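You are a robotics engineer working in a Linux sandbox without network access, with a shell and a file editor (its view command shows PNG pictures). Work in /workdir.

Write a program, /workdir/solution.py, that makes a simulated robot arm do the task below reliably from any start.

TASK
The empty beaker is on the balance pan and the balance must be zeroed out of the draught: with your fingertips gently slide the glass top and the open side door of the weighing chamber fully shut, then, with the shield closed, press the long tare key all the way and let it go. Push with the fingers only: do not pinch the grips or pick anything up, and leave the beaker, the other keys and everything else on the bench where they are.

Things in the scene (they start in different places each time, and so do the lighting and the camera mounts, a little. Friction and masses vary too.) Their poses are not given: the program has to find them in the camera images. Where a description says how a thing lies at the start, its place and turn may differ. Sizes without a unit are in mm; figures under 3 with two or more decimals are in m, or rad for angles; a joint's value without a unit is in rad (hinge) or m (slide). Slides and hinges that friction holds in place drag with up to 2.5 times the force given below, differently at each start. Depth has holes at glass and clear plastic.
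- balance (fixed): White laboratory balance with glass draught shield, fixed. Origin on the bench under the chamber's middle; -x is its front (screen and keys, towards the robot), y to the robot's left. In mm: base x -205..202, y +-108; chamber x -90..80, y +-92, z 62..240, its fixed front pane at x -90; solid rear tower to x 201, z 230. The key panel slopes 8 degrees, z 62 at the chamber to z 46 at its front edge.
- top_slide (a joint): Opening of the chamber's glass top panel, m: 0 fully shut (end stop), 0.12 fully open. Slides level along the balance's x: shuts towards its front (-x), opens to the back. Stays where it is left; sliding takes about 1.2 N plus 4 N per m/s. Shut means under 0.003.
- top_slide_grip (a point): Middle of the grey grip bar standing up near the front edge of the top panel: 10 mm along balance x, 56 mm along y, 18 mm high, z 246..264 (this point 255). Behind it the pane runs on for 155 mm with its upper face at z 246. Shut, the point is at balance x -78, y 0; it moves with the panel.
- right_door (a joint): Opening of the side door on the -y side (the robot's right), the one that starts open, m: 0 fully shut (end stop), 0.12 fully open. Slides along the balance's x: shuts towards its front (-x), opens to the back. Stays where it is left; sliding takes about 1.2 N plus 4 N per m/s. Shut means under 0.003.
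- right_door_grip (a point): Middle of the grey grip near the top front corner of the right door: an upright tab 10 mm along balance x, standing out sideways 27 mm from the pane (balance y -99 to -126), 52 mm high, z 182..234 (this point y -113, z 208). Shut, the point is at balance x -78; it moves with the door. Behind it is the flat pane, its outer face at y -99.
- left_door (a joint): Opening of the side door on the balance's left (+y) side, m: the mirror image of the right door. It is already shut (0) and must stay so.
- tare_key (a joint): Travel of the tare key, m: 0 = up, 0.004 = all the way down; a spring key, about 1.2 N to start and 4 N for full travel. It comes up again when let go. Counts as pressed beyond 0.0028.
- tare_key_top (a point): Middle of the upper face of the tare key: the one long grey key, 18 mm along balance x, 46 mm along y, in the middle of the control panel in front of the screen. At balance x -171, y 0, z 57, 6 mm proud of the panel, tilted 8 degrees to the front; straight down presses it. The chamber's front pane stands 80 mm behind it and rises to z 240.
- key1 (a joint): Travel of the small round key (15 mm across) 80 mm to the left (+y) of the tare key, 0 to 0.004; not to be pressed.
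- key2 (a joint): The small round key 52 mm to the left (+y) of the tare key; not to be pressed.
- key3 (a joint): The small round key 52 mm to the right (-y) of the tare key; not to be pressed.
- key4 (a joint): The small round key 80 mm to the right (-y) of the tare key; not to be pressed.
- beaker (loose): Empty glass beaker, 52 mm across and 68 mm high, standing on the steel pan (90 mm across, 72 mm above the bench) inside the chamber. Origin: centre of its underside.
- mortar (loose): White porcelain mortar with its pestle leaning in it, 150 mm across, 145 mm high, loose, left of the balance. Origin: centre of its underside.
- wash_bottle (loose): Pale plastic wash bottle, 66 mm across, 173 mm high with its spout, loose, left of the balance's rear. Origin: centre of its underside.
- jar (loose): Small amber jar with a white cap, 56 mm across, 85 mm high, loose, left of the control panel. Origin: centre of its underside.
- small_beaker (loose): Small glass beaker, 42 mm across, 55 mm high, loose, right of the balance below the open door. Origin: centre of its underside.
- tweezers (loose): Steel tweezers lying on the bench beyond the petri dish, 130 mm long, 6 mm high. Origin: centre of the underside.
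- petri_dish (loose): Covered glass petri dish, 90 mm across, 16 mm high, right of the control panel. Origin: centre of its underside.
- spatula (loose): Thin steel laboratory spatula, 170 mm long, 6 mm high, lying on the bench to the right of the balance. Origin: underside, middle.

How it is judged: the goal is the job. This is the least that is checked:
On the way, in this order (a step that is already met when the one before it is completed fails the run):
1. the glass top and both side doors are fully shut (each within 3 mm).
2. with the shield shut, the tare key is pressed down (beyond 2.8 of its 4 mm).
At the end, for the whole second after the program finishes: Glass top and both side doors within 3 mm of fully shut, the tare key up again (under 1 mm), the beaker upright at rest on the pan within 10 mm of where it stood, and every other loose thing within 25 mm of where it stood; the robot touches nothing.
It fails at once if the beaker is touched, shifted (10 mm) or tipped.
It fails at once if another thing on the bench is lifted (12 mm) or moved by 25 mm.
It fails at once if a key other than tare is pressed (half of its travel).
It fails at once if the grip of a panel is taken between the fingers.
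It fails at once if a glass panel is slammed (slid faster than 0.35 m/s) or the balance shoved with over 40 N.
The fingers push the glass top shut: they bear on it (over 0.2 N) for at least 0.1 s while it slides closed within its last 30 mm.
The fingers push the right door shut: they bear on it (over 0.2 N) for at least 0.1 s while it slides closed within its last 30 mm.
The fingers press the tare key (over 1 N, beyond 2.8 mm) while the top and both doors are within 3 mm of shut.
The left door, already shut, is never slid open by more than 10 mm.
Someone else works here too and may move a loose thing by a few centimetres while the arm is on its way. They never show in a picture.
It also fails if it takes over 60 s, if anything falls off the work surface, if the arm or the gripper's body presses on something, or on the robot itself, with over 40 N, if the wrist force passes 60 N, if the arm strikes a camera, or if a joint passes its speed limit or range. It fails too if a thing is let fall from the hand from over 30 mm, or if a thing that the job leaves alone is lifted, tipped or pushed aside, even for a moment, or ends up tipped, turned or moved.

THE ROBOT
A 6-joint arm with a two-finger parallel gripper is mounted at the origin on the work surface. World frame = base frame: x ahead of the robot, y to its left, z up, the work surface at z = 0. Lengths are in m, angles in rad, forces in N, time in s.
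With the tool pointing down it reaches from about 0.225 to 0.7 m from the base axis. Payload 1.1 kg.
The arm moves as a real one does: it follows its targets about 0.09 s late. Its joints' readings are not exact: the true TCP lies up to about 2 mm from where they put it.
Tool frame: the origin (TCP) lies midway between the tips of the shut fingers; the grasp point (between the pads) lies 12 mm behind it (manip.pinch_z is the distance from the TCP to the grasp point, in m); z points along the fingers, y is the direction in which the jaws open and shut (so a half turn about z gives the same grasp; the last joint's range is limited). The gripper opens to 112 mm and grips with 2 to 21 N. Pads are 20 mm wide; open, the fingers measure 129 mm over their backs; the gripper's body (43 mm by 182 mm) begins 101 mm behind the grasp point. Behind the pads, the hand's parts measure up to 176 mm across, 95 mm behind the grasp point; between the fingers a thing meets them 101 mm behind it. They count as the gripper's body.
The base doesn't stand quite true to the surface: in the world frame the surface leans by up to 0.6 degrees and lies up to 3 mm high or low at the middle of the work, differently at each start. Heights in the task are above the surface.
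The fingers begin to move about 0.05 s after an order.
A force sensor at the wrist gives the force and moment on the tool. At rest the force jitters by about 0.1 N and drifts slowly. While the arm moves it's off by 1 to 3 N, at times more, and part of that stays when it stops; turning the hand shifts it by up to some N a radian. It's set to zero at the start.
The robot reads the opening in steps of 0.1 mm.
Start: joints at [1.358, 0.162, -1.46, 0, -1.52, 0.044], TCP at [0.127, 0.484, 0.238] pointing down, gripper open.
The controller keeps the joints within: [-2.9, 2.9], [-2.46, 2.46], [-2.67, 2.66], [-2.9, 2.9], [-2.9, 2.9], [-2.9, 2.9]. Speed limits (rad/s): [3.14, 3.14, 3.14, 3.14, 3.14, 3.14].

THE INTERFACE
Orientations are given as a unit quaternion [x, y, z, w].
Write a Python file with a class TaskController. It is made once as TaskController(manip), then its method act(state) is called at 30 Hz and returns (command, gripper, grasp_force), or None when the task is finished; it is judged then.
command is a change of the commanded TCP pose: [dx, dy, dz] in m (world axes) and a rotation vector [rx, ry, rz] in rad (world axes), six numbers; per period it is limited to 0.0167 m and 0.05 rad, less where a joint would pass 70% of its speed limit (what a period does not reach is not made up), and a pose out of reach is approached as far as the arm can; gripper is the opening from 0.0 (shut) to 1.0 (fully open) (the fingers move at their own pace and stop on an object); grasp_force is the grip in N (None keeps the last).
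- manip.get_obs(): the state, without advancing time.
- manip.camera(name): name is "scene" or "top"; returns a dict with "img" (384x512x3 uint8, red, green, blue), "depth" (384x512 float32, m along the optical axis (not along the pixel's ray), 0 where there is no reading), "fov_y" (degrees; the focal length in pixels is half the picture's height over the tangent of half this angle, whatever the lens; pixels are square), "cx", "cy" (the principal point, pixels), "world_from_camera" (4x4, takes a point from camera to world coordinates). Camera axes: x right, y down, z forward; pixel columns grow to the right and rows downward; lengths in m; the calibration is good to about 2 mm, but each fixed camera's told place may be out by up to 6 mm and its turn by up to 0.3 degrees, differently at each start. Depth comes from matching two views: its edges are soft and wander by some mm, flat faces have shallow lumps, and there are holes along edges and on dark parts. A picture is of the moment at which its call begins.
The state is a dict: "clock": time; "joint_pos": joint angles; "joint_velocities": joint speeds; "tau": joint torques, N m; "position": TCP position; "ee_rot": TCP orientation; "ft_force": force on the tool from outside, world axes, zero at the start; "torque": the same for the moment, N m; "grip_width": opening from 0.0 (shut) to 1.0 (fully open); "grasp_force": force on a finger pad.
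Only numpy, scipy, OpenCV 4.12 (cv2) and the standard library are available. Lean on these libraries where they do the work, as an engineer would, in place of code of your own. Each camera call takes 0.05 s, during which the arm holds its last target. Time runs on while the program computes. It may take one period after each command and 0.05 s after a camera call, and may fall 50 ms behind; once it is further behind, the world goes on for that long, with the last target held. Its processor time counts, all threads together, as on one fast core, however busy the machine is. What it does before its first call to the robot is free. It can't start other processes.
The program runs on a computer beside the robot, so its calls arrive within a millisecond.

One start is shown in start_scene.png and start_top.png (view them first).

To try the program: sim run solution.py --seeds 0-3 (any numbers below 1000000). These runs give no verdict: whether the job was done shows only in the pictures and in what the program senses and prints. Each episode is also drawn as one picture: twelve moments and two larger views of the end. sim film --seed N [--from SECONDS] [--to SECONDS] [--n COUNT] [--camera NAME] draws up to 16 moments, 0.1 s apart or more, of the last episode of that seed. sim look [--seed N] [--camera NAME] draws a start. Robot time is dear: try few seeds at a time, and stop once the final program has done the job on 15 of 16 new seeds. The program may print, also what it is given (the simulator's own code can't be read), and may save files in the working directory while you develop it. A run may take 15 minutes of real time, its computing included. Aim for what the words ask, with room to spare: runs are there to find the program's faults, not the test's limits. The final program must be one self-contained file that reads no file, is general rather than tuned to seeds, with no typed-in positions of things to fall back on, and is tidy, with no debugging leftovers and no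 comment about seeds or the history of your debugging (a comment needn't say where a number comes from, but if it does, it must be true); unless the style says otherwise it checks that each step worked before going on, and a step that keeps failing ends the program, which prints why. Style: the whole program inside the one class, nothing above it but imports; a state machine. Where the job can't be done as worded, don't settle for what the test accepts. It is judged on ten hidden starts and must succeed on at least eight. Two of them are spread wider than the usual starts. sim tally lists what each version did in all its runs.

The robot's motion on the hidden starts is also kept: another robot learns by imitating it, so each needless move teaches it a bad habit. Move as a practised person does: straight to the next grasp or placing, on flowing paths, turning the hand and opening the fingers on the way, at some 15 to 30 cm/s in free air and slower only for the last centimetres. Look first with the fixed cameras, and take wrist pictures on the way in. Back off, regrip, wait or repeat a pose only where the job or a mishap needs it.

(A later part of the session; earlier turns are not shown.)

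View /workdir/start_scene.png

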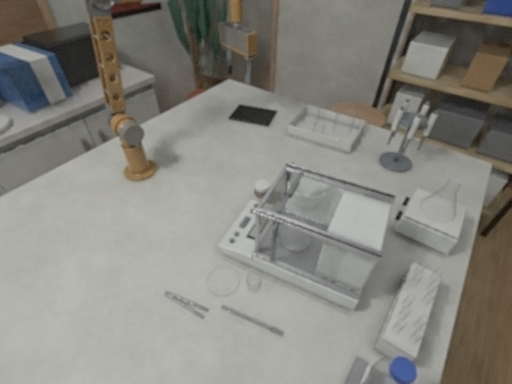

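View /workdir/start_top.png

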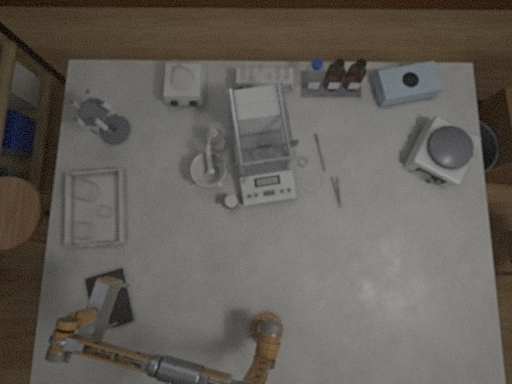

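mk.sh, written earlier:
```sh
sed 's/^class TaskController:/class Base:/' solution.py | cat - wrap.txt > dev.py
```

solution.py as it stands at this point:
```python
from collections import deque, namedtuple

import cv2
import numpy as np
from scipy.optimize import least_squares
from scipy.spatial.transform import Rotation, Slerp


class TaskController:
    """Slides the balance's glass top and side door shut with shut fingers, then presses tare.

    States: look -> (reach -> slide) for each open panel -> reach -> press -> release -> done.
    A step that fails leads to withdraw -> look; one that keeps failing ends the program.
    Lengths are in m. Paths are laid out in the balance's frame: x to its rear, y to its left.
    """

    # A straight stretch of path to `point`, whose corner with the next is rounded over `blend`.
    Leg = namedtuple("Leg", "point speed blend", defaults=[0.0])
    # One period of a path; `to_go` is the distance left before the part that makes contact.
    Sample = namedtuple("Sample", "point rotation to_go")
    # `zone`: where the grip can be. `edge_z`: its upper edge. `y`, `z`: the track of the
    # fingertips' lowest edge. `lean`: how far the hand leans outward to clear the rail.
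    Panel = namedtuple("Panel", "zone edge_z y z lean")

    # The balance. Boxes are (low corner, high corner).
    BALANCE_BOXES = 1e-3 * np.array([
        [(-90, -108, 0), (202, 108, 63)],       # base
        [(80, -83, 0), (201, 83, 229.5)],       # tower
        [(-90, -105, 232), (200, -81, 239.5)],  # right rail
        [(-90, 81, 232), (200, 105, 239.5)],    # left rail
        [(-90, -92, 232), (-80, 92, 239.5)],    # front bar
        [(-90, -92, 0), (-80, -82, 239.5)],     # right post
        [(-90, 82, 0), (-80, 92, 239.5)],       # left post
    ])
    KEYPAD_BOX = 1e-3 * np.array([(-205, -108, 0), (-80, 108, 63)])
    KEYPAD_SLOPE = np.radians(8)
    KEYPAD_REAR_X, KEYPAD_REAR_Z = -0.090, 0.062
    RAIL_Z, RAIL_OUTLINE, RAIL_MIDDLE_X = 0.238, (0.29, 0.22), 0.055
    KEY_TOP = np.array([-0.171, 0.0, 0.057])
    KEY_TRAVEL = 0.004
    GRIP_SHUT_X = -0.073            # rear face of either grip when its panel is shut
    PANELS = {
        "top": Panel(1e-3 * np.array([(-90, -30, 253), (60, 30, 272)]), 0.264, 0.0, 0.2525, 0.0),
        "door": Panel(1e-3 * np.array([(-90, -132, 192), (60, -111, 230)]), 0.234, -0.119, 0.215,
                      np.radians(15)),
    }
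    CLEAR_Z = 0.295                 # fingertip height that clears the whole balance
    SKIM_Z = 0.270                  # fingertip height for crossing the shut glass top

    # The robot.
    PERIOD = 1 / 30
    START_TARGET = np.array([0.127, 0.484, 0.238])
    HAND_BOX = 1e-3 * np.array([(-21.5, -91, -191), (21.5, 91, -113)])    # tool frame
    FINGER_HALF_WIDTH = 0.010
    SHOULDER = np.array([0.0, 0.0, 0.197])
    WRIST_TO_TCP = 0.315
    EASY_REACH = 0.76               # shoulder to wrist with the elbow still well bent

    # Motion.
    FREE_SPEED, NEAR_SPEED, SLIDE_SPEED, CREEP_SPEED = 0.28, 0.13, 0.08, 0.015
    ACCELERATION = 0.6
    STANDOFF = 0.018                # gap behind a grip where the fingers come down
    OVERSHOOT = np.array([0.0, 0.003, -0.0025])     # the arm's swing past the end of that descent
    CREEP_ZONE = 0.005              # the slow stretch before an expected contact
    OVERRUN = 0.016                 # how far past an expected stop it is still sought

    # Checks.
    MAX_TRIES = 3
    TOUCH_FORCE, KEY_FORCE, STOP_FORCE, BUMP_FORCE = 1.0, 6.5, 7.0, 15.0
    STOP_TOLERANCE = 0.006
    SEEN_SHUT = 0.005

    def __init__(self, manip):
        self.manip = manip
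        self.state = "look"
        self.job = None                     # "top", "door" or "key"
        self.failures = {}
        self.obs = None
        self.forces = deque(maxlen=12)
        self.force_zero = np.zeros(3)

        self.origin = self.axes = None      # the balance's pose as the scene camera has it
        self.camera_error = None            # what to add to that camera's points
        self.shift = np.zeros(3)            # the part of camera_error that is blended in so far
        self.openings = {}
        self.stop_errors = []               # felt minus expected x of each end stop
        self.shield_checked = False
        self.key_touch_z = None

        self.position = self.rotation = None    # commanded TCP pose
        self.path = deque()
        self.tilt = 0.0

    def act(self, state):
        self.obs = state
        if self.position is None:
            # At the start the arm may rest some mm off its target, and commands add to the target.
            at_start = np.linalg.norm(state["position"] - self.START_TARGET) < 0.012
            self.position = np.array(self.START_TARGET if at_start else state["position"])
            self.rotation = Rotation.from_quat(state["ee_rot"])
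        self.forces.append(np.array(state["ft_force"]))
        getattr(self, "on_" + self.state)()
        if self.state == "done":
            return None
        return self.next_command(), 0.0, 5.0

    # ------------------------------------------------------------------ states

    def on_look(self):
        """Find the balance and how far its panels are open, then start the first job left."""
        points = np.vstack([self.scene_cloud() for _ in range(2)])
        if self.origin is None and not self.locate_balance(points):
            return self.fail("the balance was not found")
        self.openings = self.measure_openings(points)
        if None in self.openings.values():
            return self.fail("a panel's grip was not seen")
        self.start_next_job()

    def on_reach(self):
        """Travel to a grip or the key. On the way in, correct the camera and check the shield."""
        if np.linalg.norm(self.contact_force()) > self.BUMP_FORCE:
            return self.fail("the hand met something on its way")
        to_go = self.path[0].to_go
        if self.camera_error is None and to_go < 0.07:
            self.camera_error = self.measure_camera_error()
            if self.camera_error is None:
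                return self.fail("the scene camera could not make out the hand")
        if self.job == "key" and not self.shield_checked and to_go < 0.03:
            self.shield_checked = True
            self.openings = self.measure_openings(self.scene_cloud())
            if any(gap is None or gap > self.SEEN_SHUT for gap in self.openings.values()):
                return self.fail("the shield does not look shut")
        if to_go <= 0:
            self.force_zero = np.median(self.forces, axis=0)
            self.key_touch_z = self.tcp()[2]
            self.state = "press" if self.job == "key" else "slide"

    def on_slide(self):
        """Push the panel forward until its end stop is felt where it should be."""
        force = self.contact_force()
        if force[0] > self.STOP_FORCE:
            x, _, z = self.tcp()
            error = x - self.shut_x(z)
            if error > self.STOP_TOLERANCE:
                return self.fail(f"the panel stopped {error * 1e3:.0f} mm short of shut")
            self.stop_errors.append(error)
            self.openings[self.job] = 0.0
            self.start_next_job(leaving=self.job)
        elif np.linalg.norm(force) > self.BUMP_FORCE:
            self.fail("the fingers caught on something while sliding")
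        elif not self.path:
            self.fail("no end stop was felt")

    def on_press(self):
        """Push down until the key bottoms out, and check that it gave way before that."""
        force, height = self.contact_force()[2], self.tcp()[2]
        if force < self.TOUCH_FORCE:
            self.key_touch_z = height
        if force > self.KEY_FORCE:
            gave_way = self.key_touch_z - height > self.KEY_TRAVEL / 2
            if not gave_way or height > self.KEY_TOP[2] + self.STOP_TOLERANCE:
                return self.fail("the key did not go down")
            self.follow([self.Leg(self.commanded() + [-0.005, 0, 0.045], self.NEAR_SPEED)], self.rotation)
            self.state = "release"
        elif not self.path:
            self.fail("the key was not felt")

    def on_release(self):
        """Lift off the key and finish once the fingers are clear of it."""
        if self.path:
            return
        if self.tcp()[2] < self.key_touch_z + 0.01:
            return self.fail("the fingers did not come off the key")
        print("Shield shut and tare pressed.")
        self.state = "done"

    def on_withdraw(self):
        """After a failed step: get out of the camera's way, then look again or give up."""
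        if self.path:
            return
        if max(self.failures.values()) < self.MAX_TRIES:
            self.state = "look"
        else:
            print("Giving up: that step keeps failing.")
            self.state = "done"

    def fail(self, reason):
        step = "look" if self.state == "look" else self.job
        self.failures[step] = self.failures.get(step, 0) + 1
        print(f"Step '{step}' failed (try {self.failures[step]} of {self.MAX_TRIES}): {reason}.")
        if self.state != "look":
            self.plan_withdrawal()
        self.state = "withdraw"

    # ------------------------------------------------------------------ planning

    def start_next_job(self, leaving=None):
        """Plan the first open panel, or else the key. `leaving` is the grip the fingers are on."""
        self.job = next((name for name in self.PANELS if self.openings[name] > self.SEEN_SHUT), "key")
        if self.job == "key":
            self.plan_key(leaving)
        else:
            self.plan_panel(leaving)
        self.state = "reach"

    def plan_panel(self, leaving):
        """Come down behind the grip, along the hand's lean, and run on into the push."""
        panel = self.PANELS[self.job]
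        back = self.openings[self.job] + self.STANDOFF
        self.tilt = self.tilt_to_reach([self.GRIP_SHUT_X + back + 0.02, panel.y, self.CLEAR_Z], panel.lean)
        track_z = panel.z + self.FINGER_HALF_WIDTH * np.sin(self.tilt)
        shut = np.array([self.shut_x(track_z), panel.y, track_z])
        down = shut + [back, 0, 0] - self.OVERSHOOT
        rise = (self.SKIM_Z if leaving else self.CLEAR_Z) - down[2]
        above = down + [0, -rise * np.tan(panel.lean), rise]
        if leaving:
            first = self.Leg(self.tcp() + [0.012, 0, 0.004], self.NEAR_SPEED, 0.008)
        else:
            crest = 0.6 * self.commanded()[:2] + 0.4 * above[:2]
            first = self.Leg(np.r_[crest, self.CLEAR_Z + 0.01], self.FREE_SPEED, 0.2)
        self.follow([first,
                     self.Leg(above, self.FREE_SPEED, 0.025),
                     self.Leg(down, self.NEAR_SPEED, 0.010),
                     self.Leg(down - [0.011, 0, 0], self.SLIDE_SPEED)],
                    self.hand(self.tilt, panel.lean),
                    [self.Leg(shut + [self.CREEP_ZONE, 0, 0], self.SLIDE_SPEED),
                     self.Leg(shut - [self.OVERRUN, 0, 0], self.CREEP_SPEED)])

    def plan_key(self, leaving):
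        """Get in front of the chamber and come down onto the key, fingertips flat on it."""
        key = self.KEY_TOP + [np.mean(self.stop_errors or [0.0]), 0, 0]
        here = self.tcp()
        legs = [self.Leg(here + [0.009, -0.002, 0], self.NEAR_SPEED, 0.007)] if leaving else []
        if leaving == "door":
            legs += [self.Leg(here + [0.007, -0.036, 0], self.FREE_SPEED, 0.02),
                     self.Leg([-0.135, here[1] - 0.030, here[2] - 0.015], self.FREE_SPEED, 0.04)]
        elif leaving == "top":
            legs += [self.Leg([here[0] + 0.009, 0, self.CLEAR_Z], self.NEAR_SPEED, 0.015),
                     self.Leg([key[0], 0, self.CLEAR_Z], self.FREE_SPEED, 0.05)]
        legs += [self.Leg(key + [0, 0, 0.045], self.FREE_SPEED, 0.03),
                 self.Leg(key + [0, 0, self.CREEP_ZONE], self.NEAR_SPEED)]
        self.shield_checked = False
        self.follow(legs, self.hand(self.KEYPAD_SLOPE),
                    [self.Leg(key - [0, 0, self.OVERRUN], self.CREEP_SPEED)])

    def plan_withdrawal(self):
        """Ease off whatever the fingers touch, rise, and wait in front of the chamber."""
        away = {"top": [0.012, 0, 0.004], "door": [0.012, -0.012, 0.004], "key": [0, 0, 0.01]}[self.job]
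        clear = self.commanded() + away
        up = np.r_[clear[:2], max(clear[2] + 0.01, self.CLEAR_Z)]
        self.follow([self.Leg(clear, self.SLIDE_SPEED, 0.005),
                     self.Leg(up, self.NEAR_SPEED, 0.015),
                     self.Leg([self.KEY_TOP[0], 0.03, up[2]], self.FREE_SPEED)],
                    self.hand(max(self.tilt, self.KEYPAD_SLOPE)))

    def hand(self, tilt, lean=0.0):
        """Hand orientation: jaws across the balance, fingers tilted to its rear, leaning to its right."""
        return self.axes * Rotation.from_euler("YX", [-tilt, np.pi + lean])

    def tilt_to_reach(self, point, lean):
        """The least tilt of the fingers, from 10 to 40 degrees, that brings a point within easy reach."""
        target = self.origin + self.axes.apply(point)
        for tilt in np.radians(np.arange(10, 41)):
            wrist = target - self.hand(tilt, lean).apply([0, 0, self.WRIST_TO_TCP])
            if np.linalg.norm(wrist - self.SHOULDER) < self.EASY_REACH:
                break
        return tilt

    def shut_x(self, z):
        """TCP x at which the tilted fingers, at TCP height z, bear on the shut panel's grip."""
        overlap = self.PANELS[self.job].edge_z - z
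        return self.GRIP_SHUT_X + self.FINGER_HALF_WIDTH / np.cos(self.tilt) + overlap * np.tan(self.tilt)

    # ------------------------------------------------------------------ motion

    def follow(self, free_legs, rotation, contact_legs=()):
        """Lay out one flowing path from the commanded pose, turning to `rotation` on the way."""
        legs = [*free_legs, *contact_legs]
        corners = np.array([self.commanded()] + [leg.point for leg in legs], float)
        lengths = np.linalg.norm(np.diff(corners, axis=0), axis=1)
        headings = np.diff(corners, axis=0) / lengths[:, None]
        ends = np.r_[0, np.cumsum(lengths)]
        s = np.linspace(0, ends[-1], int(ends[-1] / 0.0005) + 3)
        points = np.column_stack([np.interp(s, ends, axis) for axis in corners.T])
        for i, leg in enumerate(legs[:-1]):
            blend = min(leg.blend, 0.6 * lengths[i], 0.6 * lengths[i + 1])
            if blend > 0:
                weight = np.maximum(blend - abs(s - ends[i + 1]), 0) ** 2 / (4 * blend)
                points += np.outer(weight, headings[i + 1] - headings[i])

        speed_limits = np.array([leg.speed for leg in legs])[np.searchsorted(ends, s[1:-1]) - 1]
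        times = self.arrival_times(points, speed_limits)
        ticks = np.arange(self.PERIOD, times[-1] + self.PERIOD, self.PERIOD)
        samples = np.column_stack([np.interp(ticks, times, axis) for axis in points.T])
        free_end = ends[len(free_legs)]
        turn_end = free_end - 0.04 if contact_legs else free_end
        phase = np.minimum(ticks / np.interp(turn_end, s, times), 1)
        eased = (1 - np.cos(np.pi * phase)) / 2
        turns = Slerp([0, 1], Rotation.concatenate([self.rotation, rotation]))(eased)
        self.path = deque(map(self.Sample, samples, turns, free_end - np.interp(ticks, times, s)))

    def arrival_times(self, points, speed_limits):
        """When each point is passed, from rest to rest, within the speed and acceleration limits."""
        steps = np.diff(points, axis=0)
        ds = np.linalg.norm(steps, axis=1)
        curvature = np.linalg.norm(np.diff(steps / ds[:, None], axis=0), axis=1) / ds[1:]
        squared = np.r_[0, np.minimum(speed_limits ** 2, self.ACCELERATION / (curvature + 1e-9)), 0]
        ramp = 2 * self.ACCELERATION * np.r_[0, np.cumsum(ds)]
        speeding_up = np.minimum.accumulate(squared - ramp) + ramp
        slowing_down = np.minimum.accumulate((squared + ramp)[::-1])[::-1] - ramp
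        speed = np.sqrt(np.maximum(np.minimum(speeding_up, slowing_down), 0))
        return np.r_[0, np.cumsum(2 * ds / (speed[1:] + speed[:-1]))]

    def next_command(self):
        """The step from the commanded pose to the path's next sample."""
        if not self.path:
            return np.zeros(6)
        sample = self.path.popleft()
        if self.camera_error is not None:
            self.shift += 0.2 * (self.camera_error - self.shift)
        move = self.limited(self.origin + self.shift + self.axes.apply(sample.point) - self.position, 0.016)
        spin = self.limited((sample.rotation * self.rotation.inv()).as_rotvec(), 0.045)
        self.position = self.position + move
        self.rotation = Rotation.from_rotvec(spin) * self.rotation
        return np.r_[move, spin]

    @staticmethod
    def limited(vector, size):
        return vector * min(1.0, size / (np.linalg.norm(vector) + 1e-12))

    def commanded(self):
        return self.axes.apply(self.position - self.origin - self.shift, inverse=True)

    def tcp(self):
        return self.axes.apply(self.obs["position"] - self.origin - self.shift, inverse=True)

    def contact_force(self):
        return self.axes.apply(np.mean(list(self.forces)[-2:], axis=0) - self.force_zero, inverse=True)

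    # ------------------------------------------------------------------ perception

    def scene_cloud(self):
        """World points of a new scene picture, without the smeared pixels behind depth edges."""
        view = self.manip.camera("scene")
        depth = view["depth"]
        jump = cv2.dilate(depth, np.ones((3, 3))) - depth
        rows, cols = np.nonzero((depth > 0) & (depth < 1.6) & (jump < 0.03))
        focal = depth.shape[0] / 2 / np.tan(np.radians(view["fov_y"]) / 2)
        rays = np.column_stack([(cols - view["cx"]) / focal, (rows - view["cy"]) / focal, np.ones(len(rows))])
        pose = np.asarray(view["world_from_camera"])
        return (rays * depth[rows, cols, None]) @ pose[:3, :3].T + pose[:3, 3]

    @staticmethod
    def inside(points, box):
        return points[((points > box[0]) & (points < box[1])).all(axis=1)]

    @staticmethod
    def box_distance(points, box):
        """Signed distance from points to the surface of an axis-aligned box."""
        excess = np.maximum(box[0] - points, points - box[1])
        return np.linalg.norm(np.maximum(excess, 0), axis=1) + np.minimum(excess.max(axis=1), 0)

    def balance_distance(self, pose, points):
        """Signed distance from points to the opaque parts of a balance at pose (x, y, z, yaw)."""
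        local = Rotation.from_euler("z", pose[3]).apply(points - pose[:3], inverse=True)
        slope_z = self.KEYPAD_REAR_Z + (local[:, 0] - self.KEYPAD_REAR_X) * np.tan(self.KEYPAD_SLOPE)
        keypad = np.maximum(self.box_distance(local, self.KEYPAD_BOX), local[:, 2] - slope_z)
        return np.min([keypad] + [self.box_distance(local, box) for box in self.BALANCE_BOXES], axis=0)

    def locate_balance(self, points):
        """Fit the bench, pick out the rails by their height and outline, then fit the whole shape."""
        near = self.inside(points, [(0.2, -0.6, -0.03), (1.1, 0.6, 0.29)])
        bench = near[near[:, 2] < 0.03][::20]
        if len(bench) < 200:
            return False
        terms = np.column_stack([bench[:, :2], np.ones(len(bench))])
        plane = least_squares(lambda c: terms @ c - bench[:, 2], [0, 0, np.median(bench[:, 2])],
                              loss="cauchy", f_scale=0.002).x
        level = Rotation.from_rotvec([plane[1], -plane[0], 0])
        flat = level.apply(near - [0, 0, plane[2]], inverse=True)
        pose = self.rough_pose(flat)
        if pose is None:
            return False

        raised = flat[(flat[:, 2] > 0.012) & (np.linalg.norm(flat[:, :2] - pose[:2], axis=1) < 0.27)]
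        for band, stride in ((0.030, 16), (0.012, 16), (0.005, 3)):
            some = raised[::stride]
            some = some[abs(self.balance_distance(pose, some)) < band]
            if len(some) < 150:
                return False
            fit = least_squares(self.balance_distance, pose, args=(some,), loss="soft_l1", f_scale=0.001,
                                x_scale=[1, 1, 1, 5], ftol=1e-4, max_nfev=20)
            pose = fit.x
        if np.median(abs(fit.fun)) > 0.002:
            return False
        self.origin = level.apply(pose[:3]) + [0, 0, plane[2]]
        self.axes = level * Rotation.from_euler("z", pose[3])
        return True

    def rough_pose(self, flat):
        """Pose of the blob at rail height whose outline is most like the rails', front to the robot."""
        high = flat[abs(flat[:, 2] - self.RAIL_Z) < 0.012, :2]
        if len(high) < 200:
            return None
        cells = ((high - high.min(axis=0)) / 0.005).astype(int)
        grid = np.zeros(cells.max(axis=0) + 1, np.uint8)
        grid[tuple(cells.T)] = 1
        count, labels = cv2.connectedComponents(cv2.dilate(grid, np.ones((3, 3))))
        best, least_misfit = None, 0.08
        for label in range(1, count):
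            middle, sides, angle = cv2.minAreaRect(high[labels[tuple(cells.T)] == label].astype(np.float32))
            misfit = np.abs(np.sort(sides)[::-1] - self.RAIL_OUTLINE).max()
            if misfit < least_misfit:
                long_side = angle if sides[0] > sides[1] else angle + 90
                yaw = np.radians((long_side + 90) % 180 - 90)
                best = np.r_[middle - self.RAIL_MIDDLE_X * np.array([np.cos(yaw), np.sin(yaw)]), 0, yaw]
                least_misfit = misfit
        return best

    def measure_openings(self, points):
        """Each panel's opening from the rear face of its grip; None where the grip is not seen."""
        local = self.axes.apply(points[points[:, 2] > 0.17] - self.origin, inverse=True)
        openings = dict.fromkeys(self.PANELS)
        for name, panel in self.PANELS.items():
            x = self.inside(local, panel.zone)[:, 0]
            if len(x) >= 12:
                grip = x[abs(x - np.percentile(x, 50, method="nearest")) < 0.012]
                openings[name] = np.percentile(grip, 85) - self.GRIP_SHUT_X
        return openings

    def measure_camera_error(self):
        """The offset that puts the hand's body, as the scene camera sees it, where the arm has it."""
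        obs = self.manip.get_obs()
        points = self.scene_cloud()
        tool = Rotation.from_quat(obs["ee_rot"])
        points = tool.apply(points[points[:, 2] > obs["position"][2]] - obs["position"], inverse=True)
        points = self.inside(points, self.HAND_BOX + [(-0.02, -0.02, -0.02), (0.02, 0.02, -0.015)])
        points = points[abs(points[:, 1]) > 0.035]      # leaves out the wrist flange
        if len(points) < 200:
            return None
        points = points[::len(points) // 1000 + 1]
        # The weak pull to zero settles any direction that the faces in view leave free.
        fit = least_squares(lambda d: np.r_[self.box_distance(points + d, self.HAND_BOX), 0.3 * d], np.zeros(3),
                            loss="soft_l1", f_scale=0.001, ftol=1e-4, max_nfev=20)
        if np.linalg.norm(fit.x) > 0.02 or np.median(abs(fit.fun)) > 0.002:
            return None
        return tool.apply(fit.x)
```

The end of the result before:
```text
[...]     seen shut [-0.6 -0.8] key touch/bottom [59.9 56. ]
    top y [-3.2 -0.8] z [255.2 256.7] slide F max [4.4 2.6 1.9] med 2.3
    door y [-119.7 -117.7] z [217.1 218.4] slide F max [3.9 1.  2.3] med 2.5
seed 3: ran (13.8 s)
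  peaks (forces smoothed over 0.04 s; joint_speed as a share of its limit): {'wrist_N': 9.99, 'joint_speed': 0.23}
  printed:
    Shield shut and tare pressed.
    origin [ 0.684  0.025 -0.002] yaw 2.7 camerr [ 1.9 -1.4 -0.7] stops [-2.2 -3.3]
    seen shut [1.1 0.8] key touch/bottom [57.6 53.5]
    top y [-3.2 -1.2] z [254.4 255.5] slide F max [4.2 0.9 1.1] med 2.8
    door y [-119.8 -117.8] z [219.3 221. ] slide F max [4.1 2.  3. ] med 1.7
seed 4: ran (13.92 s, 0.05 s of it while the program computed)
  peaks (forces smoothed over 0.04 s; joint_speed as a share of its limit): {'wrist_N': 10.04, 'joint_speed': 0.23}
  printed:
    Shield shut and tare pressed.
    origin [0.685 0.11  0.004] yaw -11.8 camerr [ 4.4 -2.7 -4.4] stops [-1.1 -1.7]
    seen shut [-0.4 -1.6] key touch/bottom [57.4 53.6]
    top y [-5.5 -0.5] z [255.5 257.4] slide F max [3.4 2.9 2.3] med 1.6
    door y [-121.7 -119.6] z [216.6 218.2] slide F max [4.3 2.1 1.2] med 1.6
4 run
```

```bash
cd /workdir; python3 - <<'E'
s=open('solution.py').read()
a=s.index("        force = self.contact_force()\n        if force[0] > self.STOP_FORCE:");b=s.index("        elif not self.path:\n            self.fail(\"no end stop")
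s=s[:a]+'''        force = self.contact_force()
        x, _, z = self.tcp()
        short = x - self.shut_x(z)
        if force[0] > self.STOP_FORCE and short < self.STOP_TOLERANCE:
            self.stop_errors.append(short)
            self.openings[self.job] = 0.0
            self.start_next_job(leaving=self.job)
        elif np.linalg.norm(force) > self.JAM_FORCE:
            self.fail(f"the fingers were held up {short * 1e3:.0f} mm short of shut")
'''+s[b:]
s=s.replace("TOUCH_FORCE, KEY_FORCE, STOP_FORCE, BUMP_FORCE = 1.0, 6.5, 7.0, 15.0","TOUCH_FORCE, KEY_FORCE, STOP_FORCE, JAM_FORCE, BUMP_FORCE = 1.0, 6.5, 7.0, 12.0, 16.0")
open('solution.py','w').write(s)
E
cat > off.py <<'E'
import numpy as np, itertools
from scipy.spatial.transform import Rotation as R
from solution import TaskController as T
np.set_printoptions(suppress=True,linewidth=200,precision=1,floatmode='fixed')
F=np.array([(x*w,y*h,-z) for z,w,h in[(0,10,8.5),(10,10,8.5),(20,10,8.5),(30,10,9),(42,11,13),(55,11,16),(75,12,14),(100,12,12)] for x in(-1,0,1) for y in(-1,0,1)]+[(x,y,z) for x in(-21.5,21.5) for y in np.linspace(-91,91,7) for z in(-107,-150,-191)])/1e3
res=[]
for x,y,yaw,ot,od in itertools.product((.5,.78),(-.22,.33),(-28,28),(.03,.12),(.03,.12)):
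    c=T(None);c.origin=np.array([x,y,0]);c.axes=R.from_euler('z',yaw,degrees=True);c.position=T.START_TARGET.copy();c.rotation=R.from_quat([.7918,.6107,0,0]);c.openings=dict(top=ot,door=od)
    W=0;C=1;leave=None;tl=[];sp=0;rmin=1
    for k in range(3):
        c.obs=dict(position=c.position);c.start_next_job(leave);leave=c.job;tl.append(np.degrees(c.tilt))
        while len(c.path)>28:
            free=c.path[0].to_go>0;u=c.next_command();sp=max(sp,np.linalg.norm(u[3:]))
            w=c.position-c.rotation.apply([0,0,.3152]);W=max(W,np.linalg.norm(w-T.SHOULDER));rmin=min(rmin,np.hypot(*w[:2]))
            B=c.axes.inv().apply(c.position+c.rotation.apply(F)-c.origin)
            bx=[np.array(b)/1e3 for b in([(-90,-105,0),(201,105,241)],[(-90,-85,0),(201,85,246)])]
            C=min(C,min(c.box_distance(B,b).min() for b in bx))
    res.append((W*1e3,C*1e3,tl[0],tl[1],sp*1e3,rmin*1e3))
res=np.array(res);print('wrist reach, clearance, tilts, spin, min wrist radius');print(res.min(0),res.max(0))
E
python3 off.py
sh mk.sh; cat dev.py - > fault.py <<'E'
Dev=TaskController
class TaskController(Dev):
    n=0
    def plan_panel(s,leaving):
        s.n+=1
        if s.n==1:   # push that passes above the top grip
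            s.PANELS=dict(Base.PANELS,top=Base.PANELS['top']._replace(z=.272))
        super().plan_panel(leaving); s.PANELS=Base.PANELS
    def on_slide(s):
        if s.job=='door' and not getattr(s,'cut',0) and s.tcp()[0]<s.shut_x(s.tcp()[2])+.014:   # door left ajar
            s.cut=1; s.openings['door']=0.; return s.start_next_job('door')
        super().on_slide()
E
sim run fault.py --seeds 5
```

```text
wrist reach, clearance, tilts, spin, min wrist radius
[622.1   6.5  10.0  10.0  13.4 306.1] [840.4   6.5  40.0  40.0  45.0 498.0]
seed 5: ran (25.22 s)
  peaks (forces smoothed over 0.04 s; joint_speed as a share of its limit): {'wrist_N': 9.57, 'joint_speed': 0.26}
  printed:
    Step 'top' failed (try 1 of 3): no end stop was felt.
    5.92 withdraw top tcp [-80.5  -0.4 274.8] cmd-tcp [-0.2  0.4 -0.4] open [97.9 67.3]
    7.12 look top tcp [-169.2   30.6  296.2] cmd-tcp [-1.8 -0.6 -1.2] open [97.9 67.3]
    7.15 reach top tcp [-170.1   30.6  296.1] cmd-tcp [-0.5 -0.7 -1.1] open [99.  67.4]
    8.85 slide top tcp [ 53.3  -3.9 255.9] cmd-tcp [-8.4  0.9  1.4] open [99.  67.4]
    10.85 reach door tcp [-61.2  -0.7 256.1] cmd-tcp [-4.   0.7 -1.3] open [ 0.  67.4]
    12.48 slide door tcp [  20.1 -119.8  217.5] cmd-tcp [-7.5 -2.2  1.7] open [ 0.  67.4]
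    13.35 reach key tcp [ -46.5 -120.3  219. ] cmd-tcp [-6.2  1.1 -2.1] open [0. 0.]
    Step 'key' failed (try 1 of 3): the shield does not look shut.
    15.25 withdraw key tcp [-168.5   -8.6  108. ] cmd-tcp [ -2.1   5.7 -12.6] open [-0.1 10.7]
    17.37 look key tcp [-172.3   29.3  295.5] cmd-tcp [ 1.3  0.7 -0.5] open [-0.1 10.7]
    17.4 reach door tcp [-172.1   29.9  295.4] cmd-tcp [ 1.4 -0.2 -0.4] open [ 1.3 11.2]
    19.4 slide door tcp [ -35.6 -120.6  218.1] cmd-tcp [-6.2 -1.4  1.1] open [ 1.3 11.2]
    20.3 reach key tcp [ -60.5 -119.6  217.7] cmd-tcp [-3.6  0.6 -0.9] open [1.3 0. ]
    22.48 press key tcp [-171.6   -0.8   67.3] cmd-tcp [ 0.3  0.8 -5.6] open [1.8 2.2]
    23.35 release key tcp [-170.6   -0.4   52.6] cmd-tcp [-0.8  0.4 -3. ] open [1.8 2.2]
    Shield shut and tare pressed.
    23.92 done key tcp [-176.7   -0.5   90.8] cmd-tcp [0.4 0.5 3.4] open [1.8 2.2]
    origin [0.624 0.172 0.002] yaw -6.1 camerr [-0.2  1.6 -2.8] stops [-0.3 -0.5]
    seen shut [1.8 2.2] key touch/bottom [56.3 52.6]
    top y [-5.4  0.2] z [255.3 276.4] slide F max [3.3 3.4 2.2] med 0.0
    door y [-120.8 -118.3] z [217.1 219.1] slide F max [4.4 2.3 2.7] med 2.3
seed 5 drawn, picture: /workdir/pics/film_28_5.png
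1 run
```

```bash
cd /workdir; sed -e 's/itertools.product((.5,.78),(-.22,.33),(-28,28),(.03,.12),(.03,.12))/itertools.product((.72,.76,.8),(0,.28),(-25,25),(.04,.12),(.12,))/' -e 's/^    res.append/    print(x,y,yaw,ot,round(W,3),np.round(tl));res.append/' off.py > off2.py; python3 off2.py; sim film --seed 4 --from 5.2 --to 12.7 --n 12 --camera scene
```

```text
0.72 0 -25 0.04 0.743 [17.0 17.0 17.0]
0.72 0 -25 0.12 0.747 [29.0 29.0 29.0]
0.72 0 25 0.04 0.746 [17.0 17.0 17.0]
0.72 0 25 0.12 0.749 [29.0 29.0 29.0]
0.72 0.28 -25 0.04 0.747 [34.0 34.0 34.0]
0.72 0.28 -25 0.12 0.766 [40.0 40.0 40.0]
0.72 0.28 25 0.04 0.745 [24.0 24.0 24.0]
0.72 0.28 25 0.12 0.751 [36.0 36.0 36.0]
0.76 0 -25 0.04 0.745 [24.0 24.0 24.0]
0.76 0 -25 0.12 0.748 [36.0 36.0 36.0]
0.76 0 25 0.04 0.747 [24.0 24.0 24.0]
0.76 0 25 0.12 0.75 [36.0 36.0 36.0]
0.76 0.28 -25 0.04 0.756 [40.0 40.0 40.0]
0.76 0.28 -25 0.12 0.798 [40.0 40.0 40.0]
0.76 0.28 25 0.04 0.746 [30.0 30.0 30.0]
0.76 0.28 25 0.12 0.764 [40.0 40.0 40.0]
0.8 0 -25 0.04 0.746 [31.0 31.0 31.0]
0.8 0 -25 0.12 0.765 [40.0 40.0 40.0]
0.8 0 25 0.04 0.748 [31.0 31.0 31.0]
0.8 0 25 0.12 0.767 [40.0 40.0 40.0]
0.8 0.28 -25 0.04 0.787 [40.0 40.0 40.0]
0.8 0.28 -25 0.12 0.831 [40.0 40.0 40.0]
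0.8 0.28 25 0.04 0.747 [36.0 36.0 36.0]
0.8 0.28 25 0.12 0.798 [40.0 40.0 40.0]
wrist reach, clearance, tilts, spin, min wrist radius
[743.5   6.5  17.0  17.0  15.3 420.6] [830.7   6.5  40.0  40.0  35.8 494.5]
picture: /workdir/pics/part_0_4.png
```

View /workdir/pics/part_0_4.png

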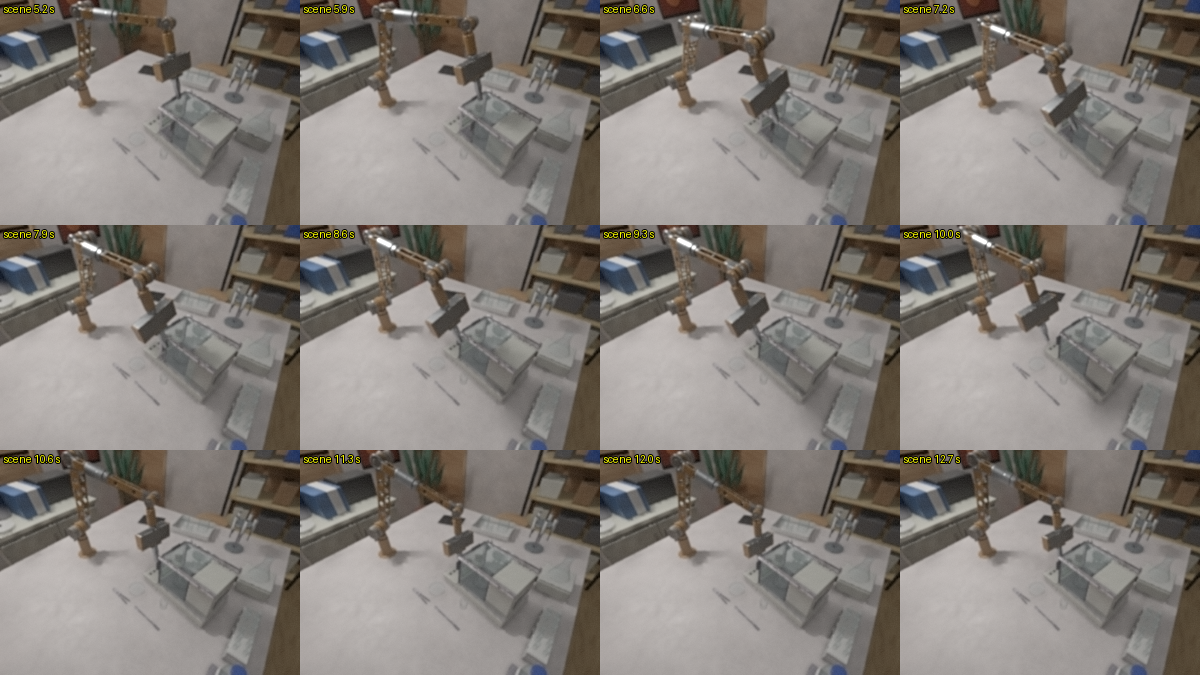

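```bash
cd /workdir; cat dev.py - > steep.py <<'E'
Dev=TaskController
class TaskController(Dev):
    def tilt_to_reach(s,p,l): return np.radians(35)
E
sim run steep.py --seeds 1-2 | grep -v drawn
```

```text
seed 1: ran (13.4 s)
  peaks (forces smoothed over 0.04 s; joint_speed as a share of its limit): {'wrist_N': 11.25, 'joint_speed': 0.35}
  printed:
    Shield shut and tare pressed.
    origin [0.66  0.214 0.   ] yaw 12.9 camerr [-1.3  2.7 -0.4] stops [-2.6 -2.5]
    seen shut [0.6 1.7] key touch/bottom [54.9 51.1]
    top y [-3.7 -1. ] z [258.5 261.7] slide F max [4.3 4.1 4.5] med 2.8
    door y [-120.9 -117.9] z [220.1 224.2] slide F max [2.8 2.5 5.9] med 1.9
seed 2: ran (14.43 s)
  peaks (forces smoothed over 0.04 s; joint_speed as a share of its limit): {'wrist_N': 11.03, 'joint_speed': 0.38}
  printed:
    Shield shut and tare pressed.
    origin [ 0.705  0.033 -0.003] yaw -11.6 camerr [ 2.7 -4.6  1.4] stops [-1.6 -1.7]
    seen shut [-1.8 -0. ] key touch/bottom [56.8 52.9]
    top y [-4.9 -2.1] z [258.2 261.7] slide F max [3.8 4.  5.5] med 2.3
    door y [-120.2 -117.9] z [220.2 225.2] slide F max [3.9 1.7 5.9] med 3.0
2 run
```

```bash
cd /workdir; sim run solution.py --seeds 1000-1007
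```

```text
seed 1000: ran (13.87 s)
  peaks (forces smoothed over 0.04 s; joint_speed as a share of its limit): {'wrist_N': 10.34, 'joint_speed': 0.25}
  printed:
    Shield shut and tare pressed.
seed 1001: ran (12.9 s)
  peaks (forces smoothed over 0.04 s; joint_speed as a share of its limit): {'wrist_N': 10.02, 'joint_speed': 0.31}
  printed:
    Shield shut and tare pressed.
seed 1002: ran (13.53 s)
  peaks (forces smoothed over 0.04 s; joint_speed as a share of its limit): {'wrist_N': 11.1, 'joint_speed': 0.25}
  printed:
    Shield shut and tare pressed.
seed 1003: ran (13.5 s)
  peaks (forces smoothed over 0.04 s; joint_speed as a share of its limit): {'wrist_N': 9.19, 'joint_speed': 0.27}
  printed:
    Shield shut and tare pressed.
seed 1004: ran (13.81 s, 0.11 s of it while the program computed)
  peaks (forces smoothed over 0.04 s; joint_speed as a share of its limit): {'wrist_N': 11.17, 'joint_speed': 0.29}
  printed:
    Shield shut and tare pressed.
seed 1005: ran (12.95 s, 0.05 s of it while the program computed)
  peaks (forces smoothed over 0.04 s; joint_speed as a share of its limit): {'wrist_N': 10.12, 'joint_speed': 0.22}
  printed:
    Shield shut and tare pressed.
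seed 1006: ran (13.39 s, 0.29 s of it while the program computed)
  peaks (forces smoothed over 0.04 s; joint_speed as a share of its limit): {'wrist_N': 10.22, 'joint_speed': 0.25}
  printed:
    Shield shut and tare pressed.
seed 1007: ran (14.05 s, 0.05 s of it while the program computed)
  peaks (forces smoothed over 0.04 s; joint_speed as a share of its limit): {'wrist_N': 10.78, 'joint_speed': 0.25}
  printed:
    Shield shut and tare pressed.
seed 1000 drawn, picture: /workdir/pics/film_38_1000.png
seed 1001 drawn, picture: /workdir/pics/film_38_1001.png
seed 1002 drawn, picture: /workdir/pics/film_38_1002.png
seed 1003 drawn, picture: /workdir/pics/film_38_1003.png
seed 1004 drawn, picture: /workdir/pics/film_38_1004.png
seed 1005 drawn, picture: /workdir/pics/film_38_1005.png
seed 1006 drawn, picture: /workdir/pics/film_38_1006.png
seed 1007 drawn, picture: /workdir/pics/film_38_1007.png
8 run
```

```bash
cd /workdir; sim run solution.py --seeds 1008-1015 | grep -v drawn; python3 - <<'E'
import cv2,glob,numpy as np
fs=sorted(glob.glob('pics/film_*_10??.png'),key=lambda f:f[-8:])
T=[]
for f in fs:
    a=cv2.imread(f)[675:,600:][90:400,180:580].copy();cv2.putText(a,f[-8:-4],(5,300),0,.7,(0,0,255),2);T.append(cv2.resize(a,None,fx=1.2,fy=1.2,interpolation=cv2.INTER_CUBIC))
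cv2.imwrite('pics/ends.png',np.vstack([np.hstack(T[i:i+4]) for i in range(0,16,4)]))
E
sim tally
```

View /workdir/pics/ends.png

```text
seed 1008: ran (13.3 s)
  peaks (forces smoothed over 0.04 s; joint_speed as a share of its limit): {'wrist_N': 11.61, 'joint_speed': 0.28}
  printed:
    Shield shut and tare pressed.
seed 1009: ran (14.43 s, 0.1 s of it while the program computed)
  peaks (forces smoothed over 0.04 s; joint_speed as a share of its limit): {'wrist_N': 9.47, 'joint_speed': 0.25}
  printed:
    Shield shut and tare pressed.
seed 1010: ran (13.02 s, 0.05 s of it while the program computed)
  peaks (forces smoothed over 0.04 s; joint_speed as a share of its limit): {'wrist_N': 9.65, 'joint_speed': 0.22}
  printed:
    Shield shut and tare pressed.
seed 1011: ran (14.82 s, 0.19 s of it while the program computed)
  peaks (forces smoothed over 0.04 s; joint_speed as a share of its limit): {'wrist_N': 9.65, 'joint_speed': 0.24}
  printed:
    Shield shut and tare pressed.
seed 1012: ran (12.57 s)
  peaks (forces smoothed over 0.04 s; joint_speed as a share of its limit): {'wrist_N': 9.66, 'joint_speed': 0.24}
  printed:
    Shield shut and tare pressed.
seed 1013: ran (13.08 s, 0.05 s of it while the program computed)
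  peaks (forces smoothed over 0.04 s; joint_speed as a share of its limit): {'wrist_N': 10.05, 'joint_speed': 0.22}
  printed:
    Shield shut and tare pressed.
seed 1014: ran (13.88 s, 0.05 s of it while the program computed)
  peaks (forces smoothed over 0.04 s; joint_speed as a share of its limit): {'wrist_N': 10.8, 'joint_speed': 0.27}
  printed:
    Shield shut and tare pressed.
seed 1015: ran (14.13 s)
  peaks (forces smoothed over 0.04 s; joint_speed as a share of its limit): {'wrist_N': 10.25, 'joint_speed': 0.24}
  printed:
    Shield shut and tare pressed.
8 run
version 1, grab.py: 4 runs, on seeds 0-3; peak wrist force 0 N, highest fall 0 mm, largest shift of a thing to be left alone 0 mm
version 2, probe.py: 1 runs, on seeds 1; peak wrist force 1 N, highest fall 0 mm, largest shift of a thing to be left alone 0 mm
version 3, grab.py: 14 runs, on seeds 4-17; peak wrist force 0 N, highest fall 0 mm, largest shift of a thing to be left alone 0 mm
version 4, dev.py: 4 runs, on seeds 0-3; peak wrist force 11 N, highest fall 0 mm, largest shift of a thing to be left alone 0 mm
version 5, dev.py: 4 runs, on seeds 1-4; peak wrist force 11 N, highest fall 0 mm, largest shift of a thing to be left alone 0 mm
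version 6, fault.py: 1 runs, on seeds 5; peak wrist force 10 N, highest fall 0 mm, largest shift of a thing to be left alone 0 mm
version 7, steep.py: 2 runs, on seeds 1-2; peak wrist force 11 N, highest fall 0 mm, largest shift of a thing to be left alone 0 mm
version 8, solution.py as it stands: 16 runs, on seeds 1000-1015; peak wrist force 12 N, highest fall 0 mm, largest shift of a thing to be left alone 0 mm
```

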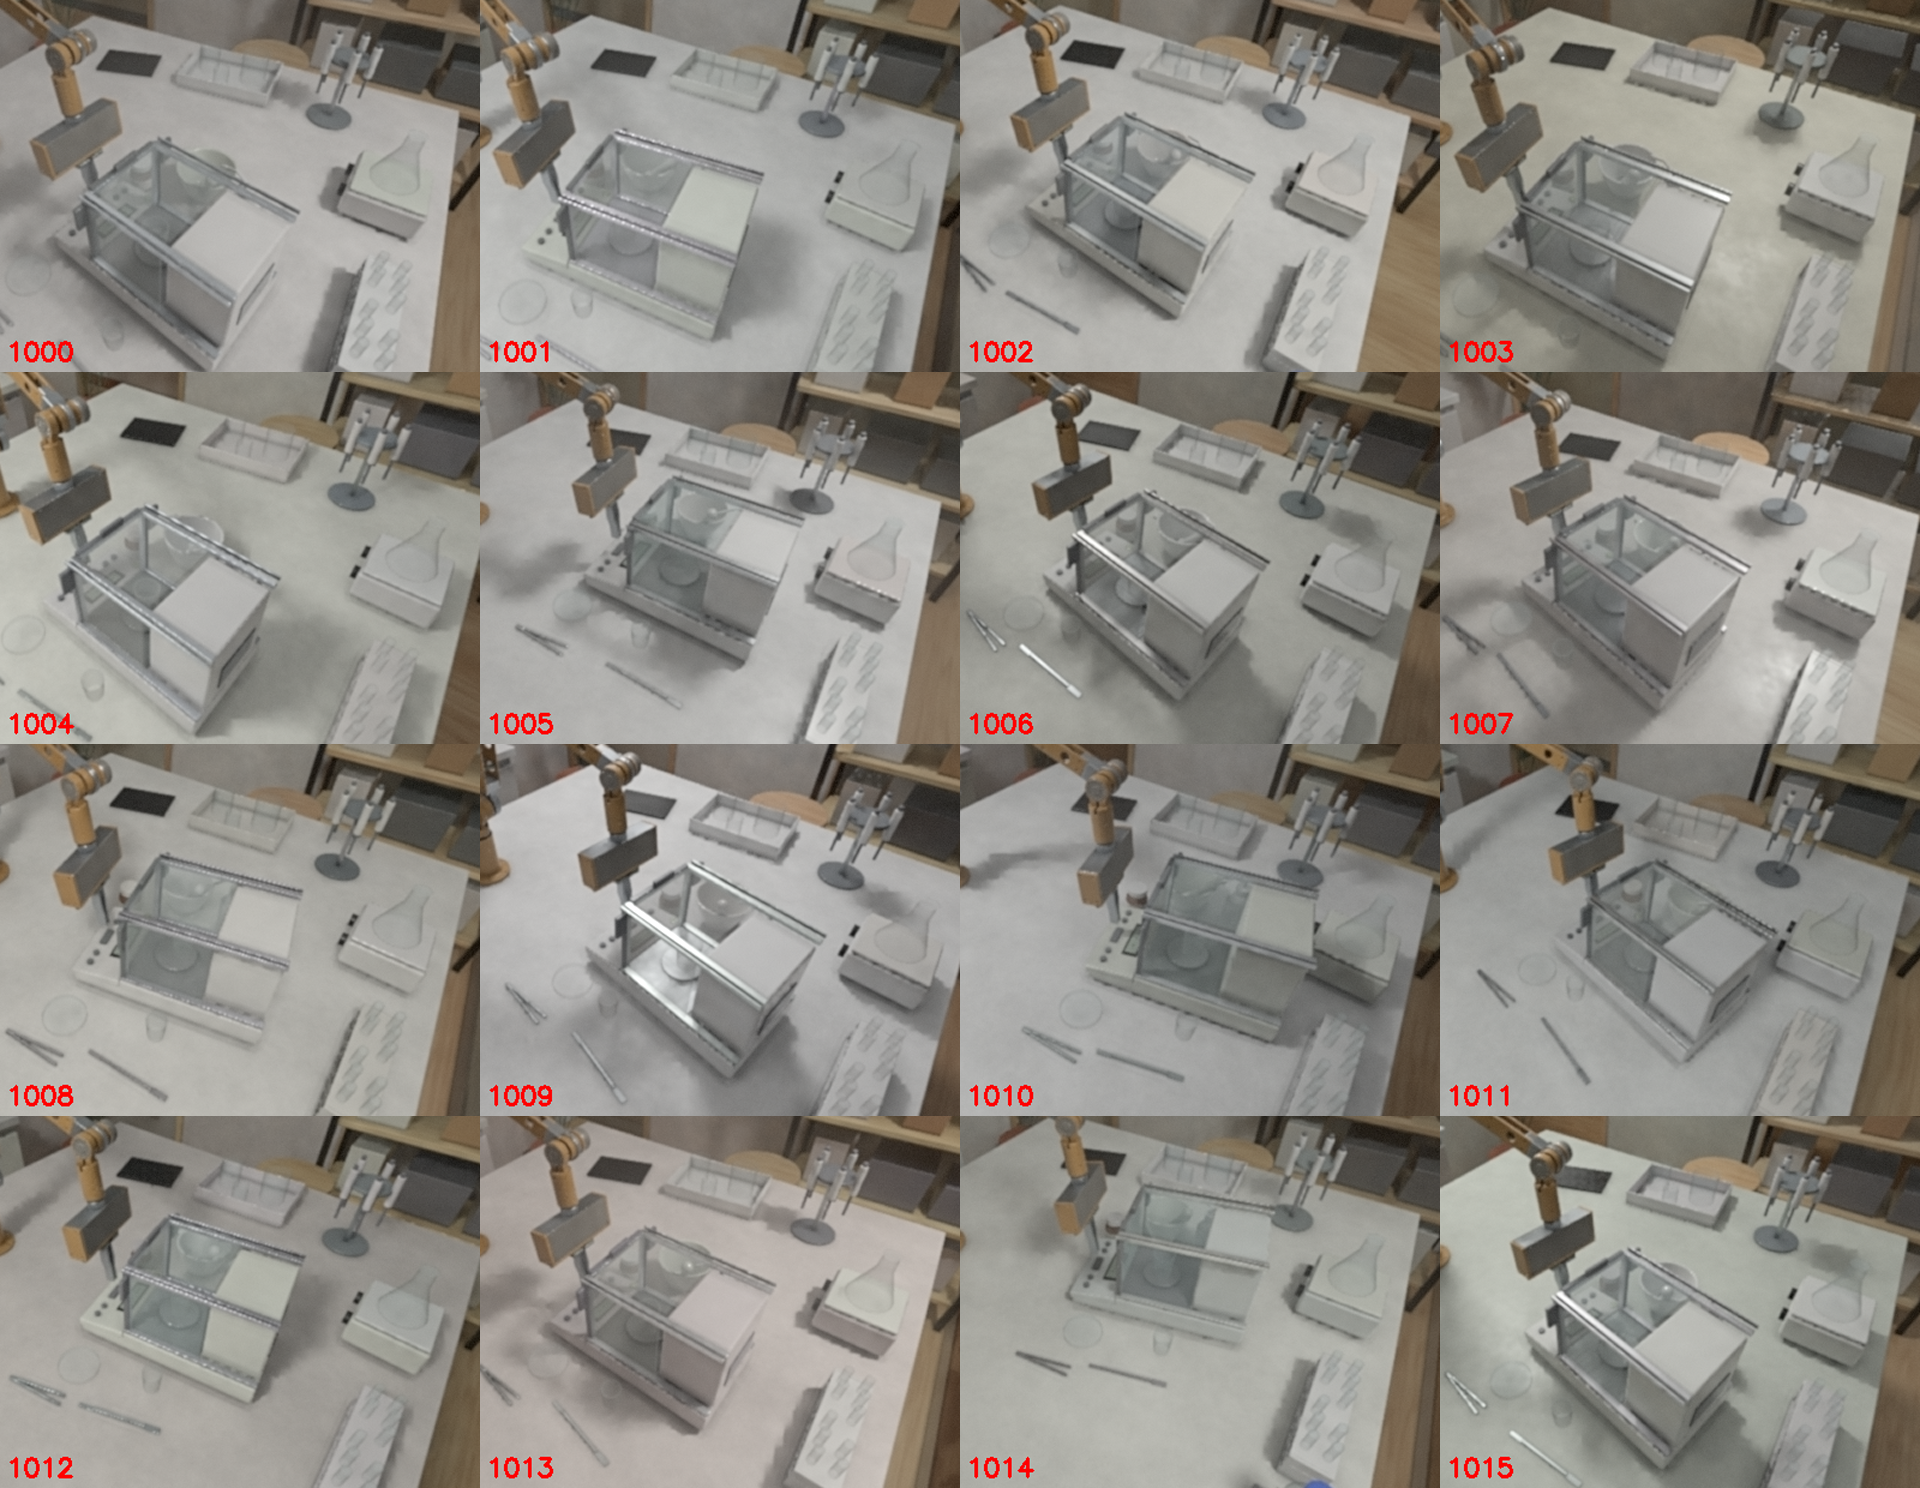

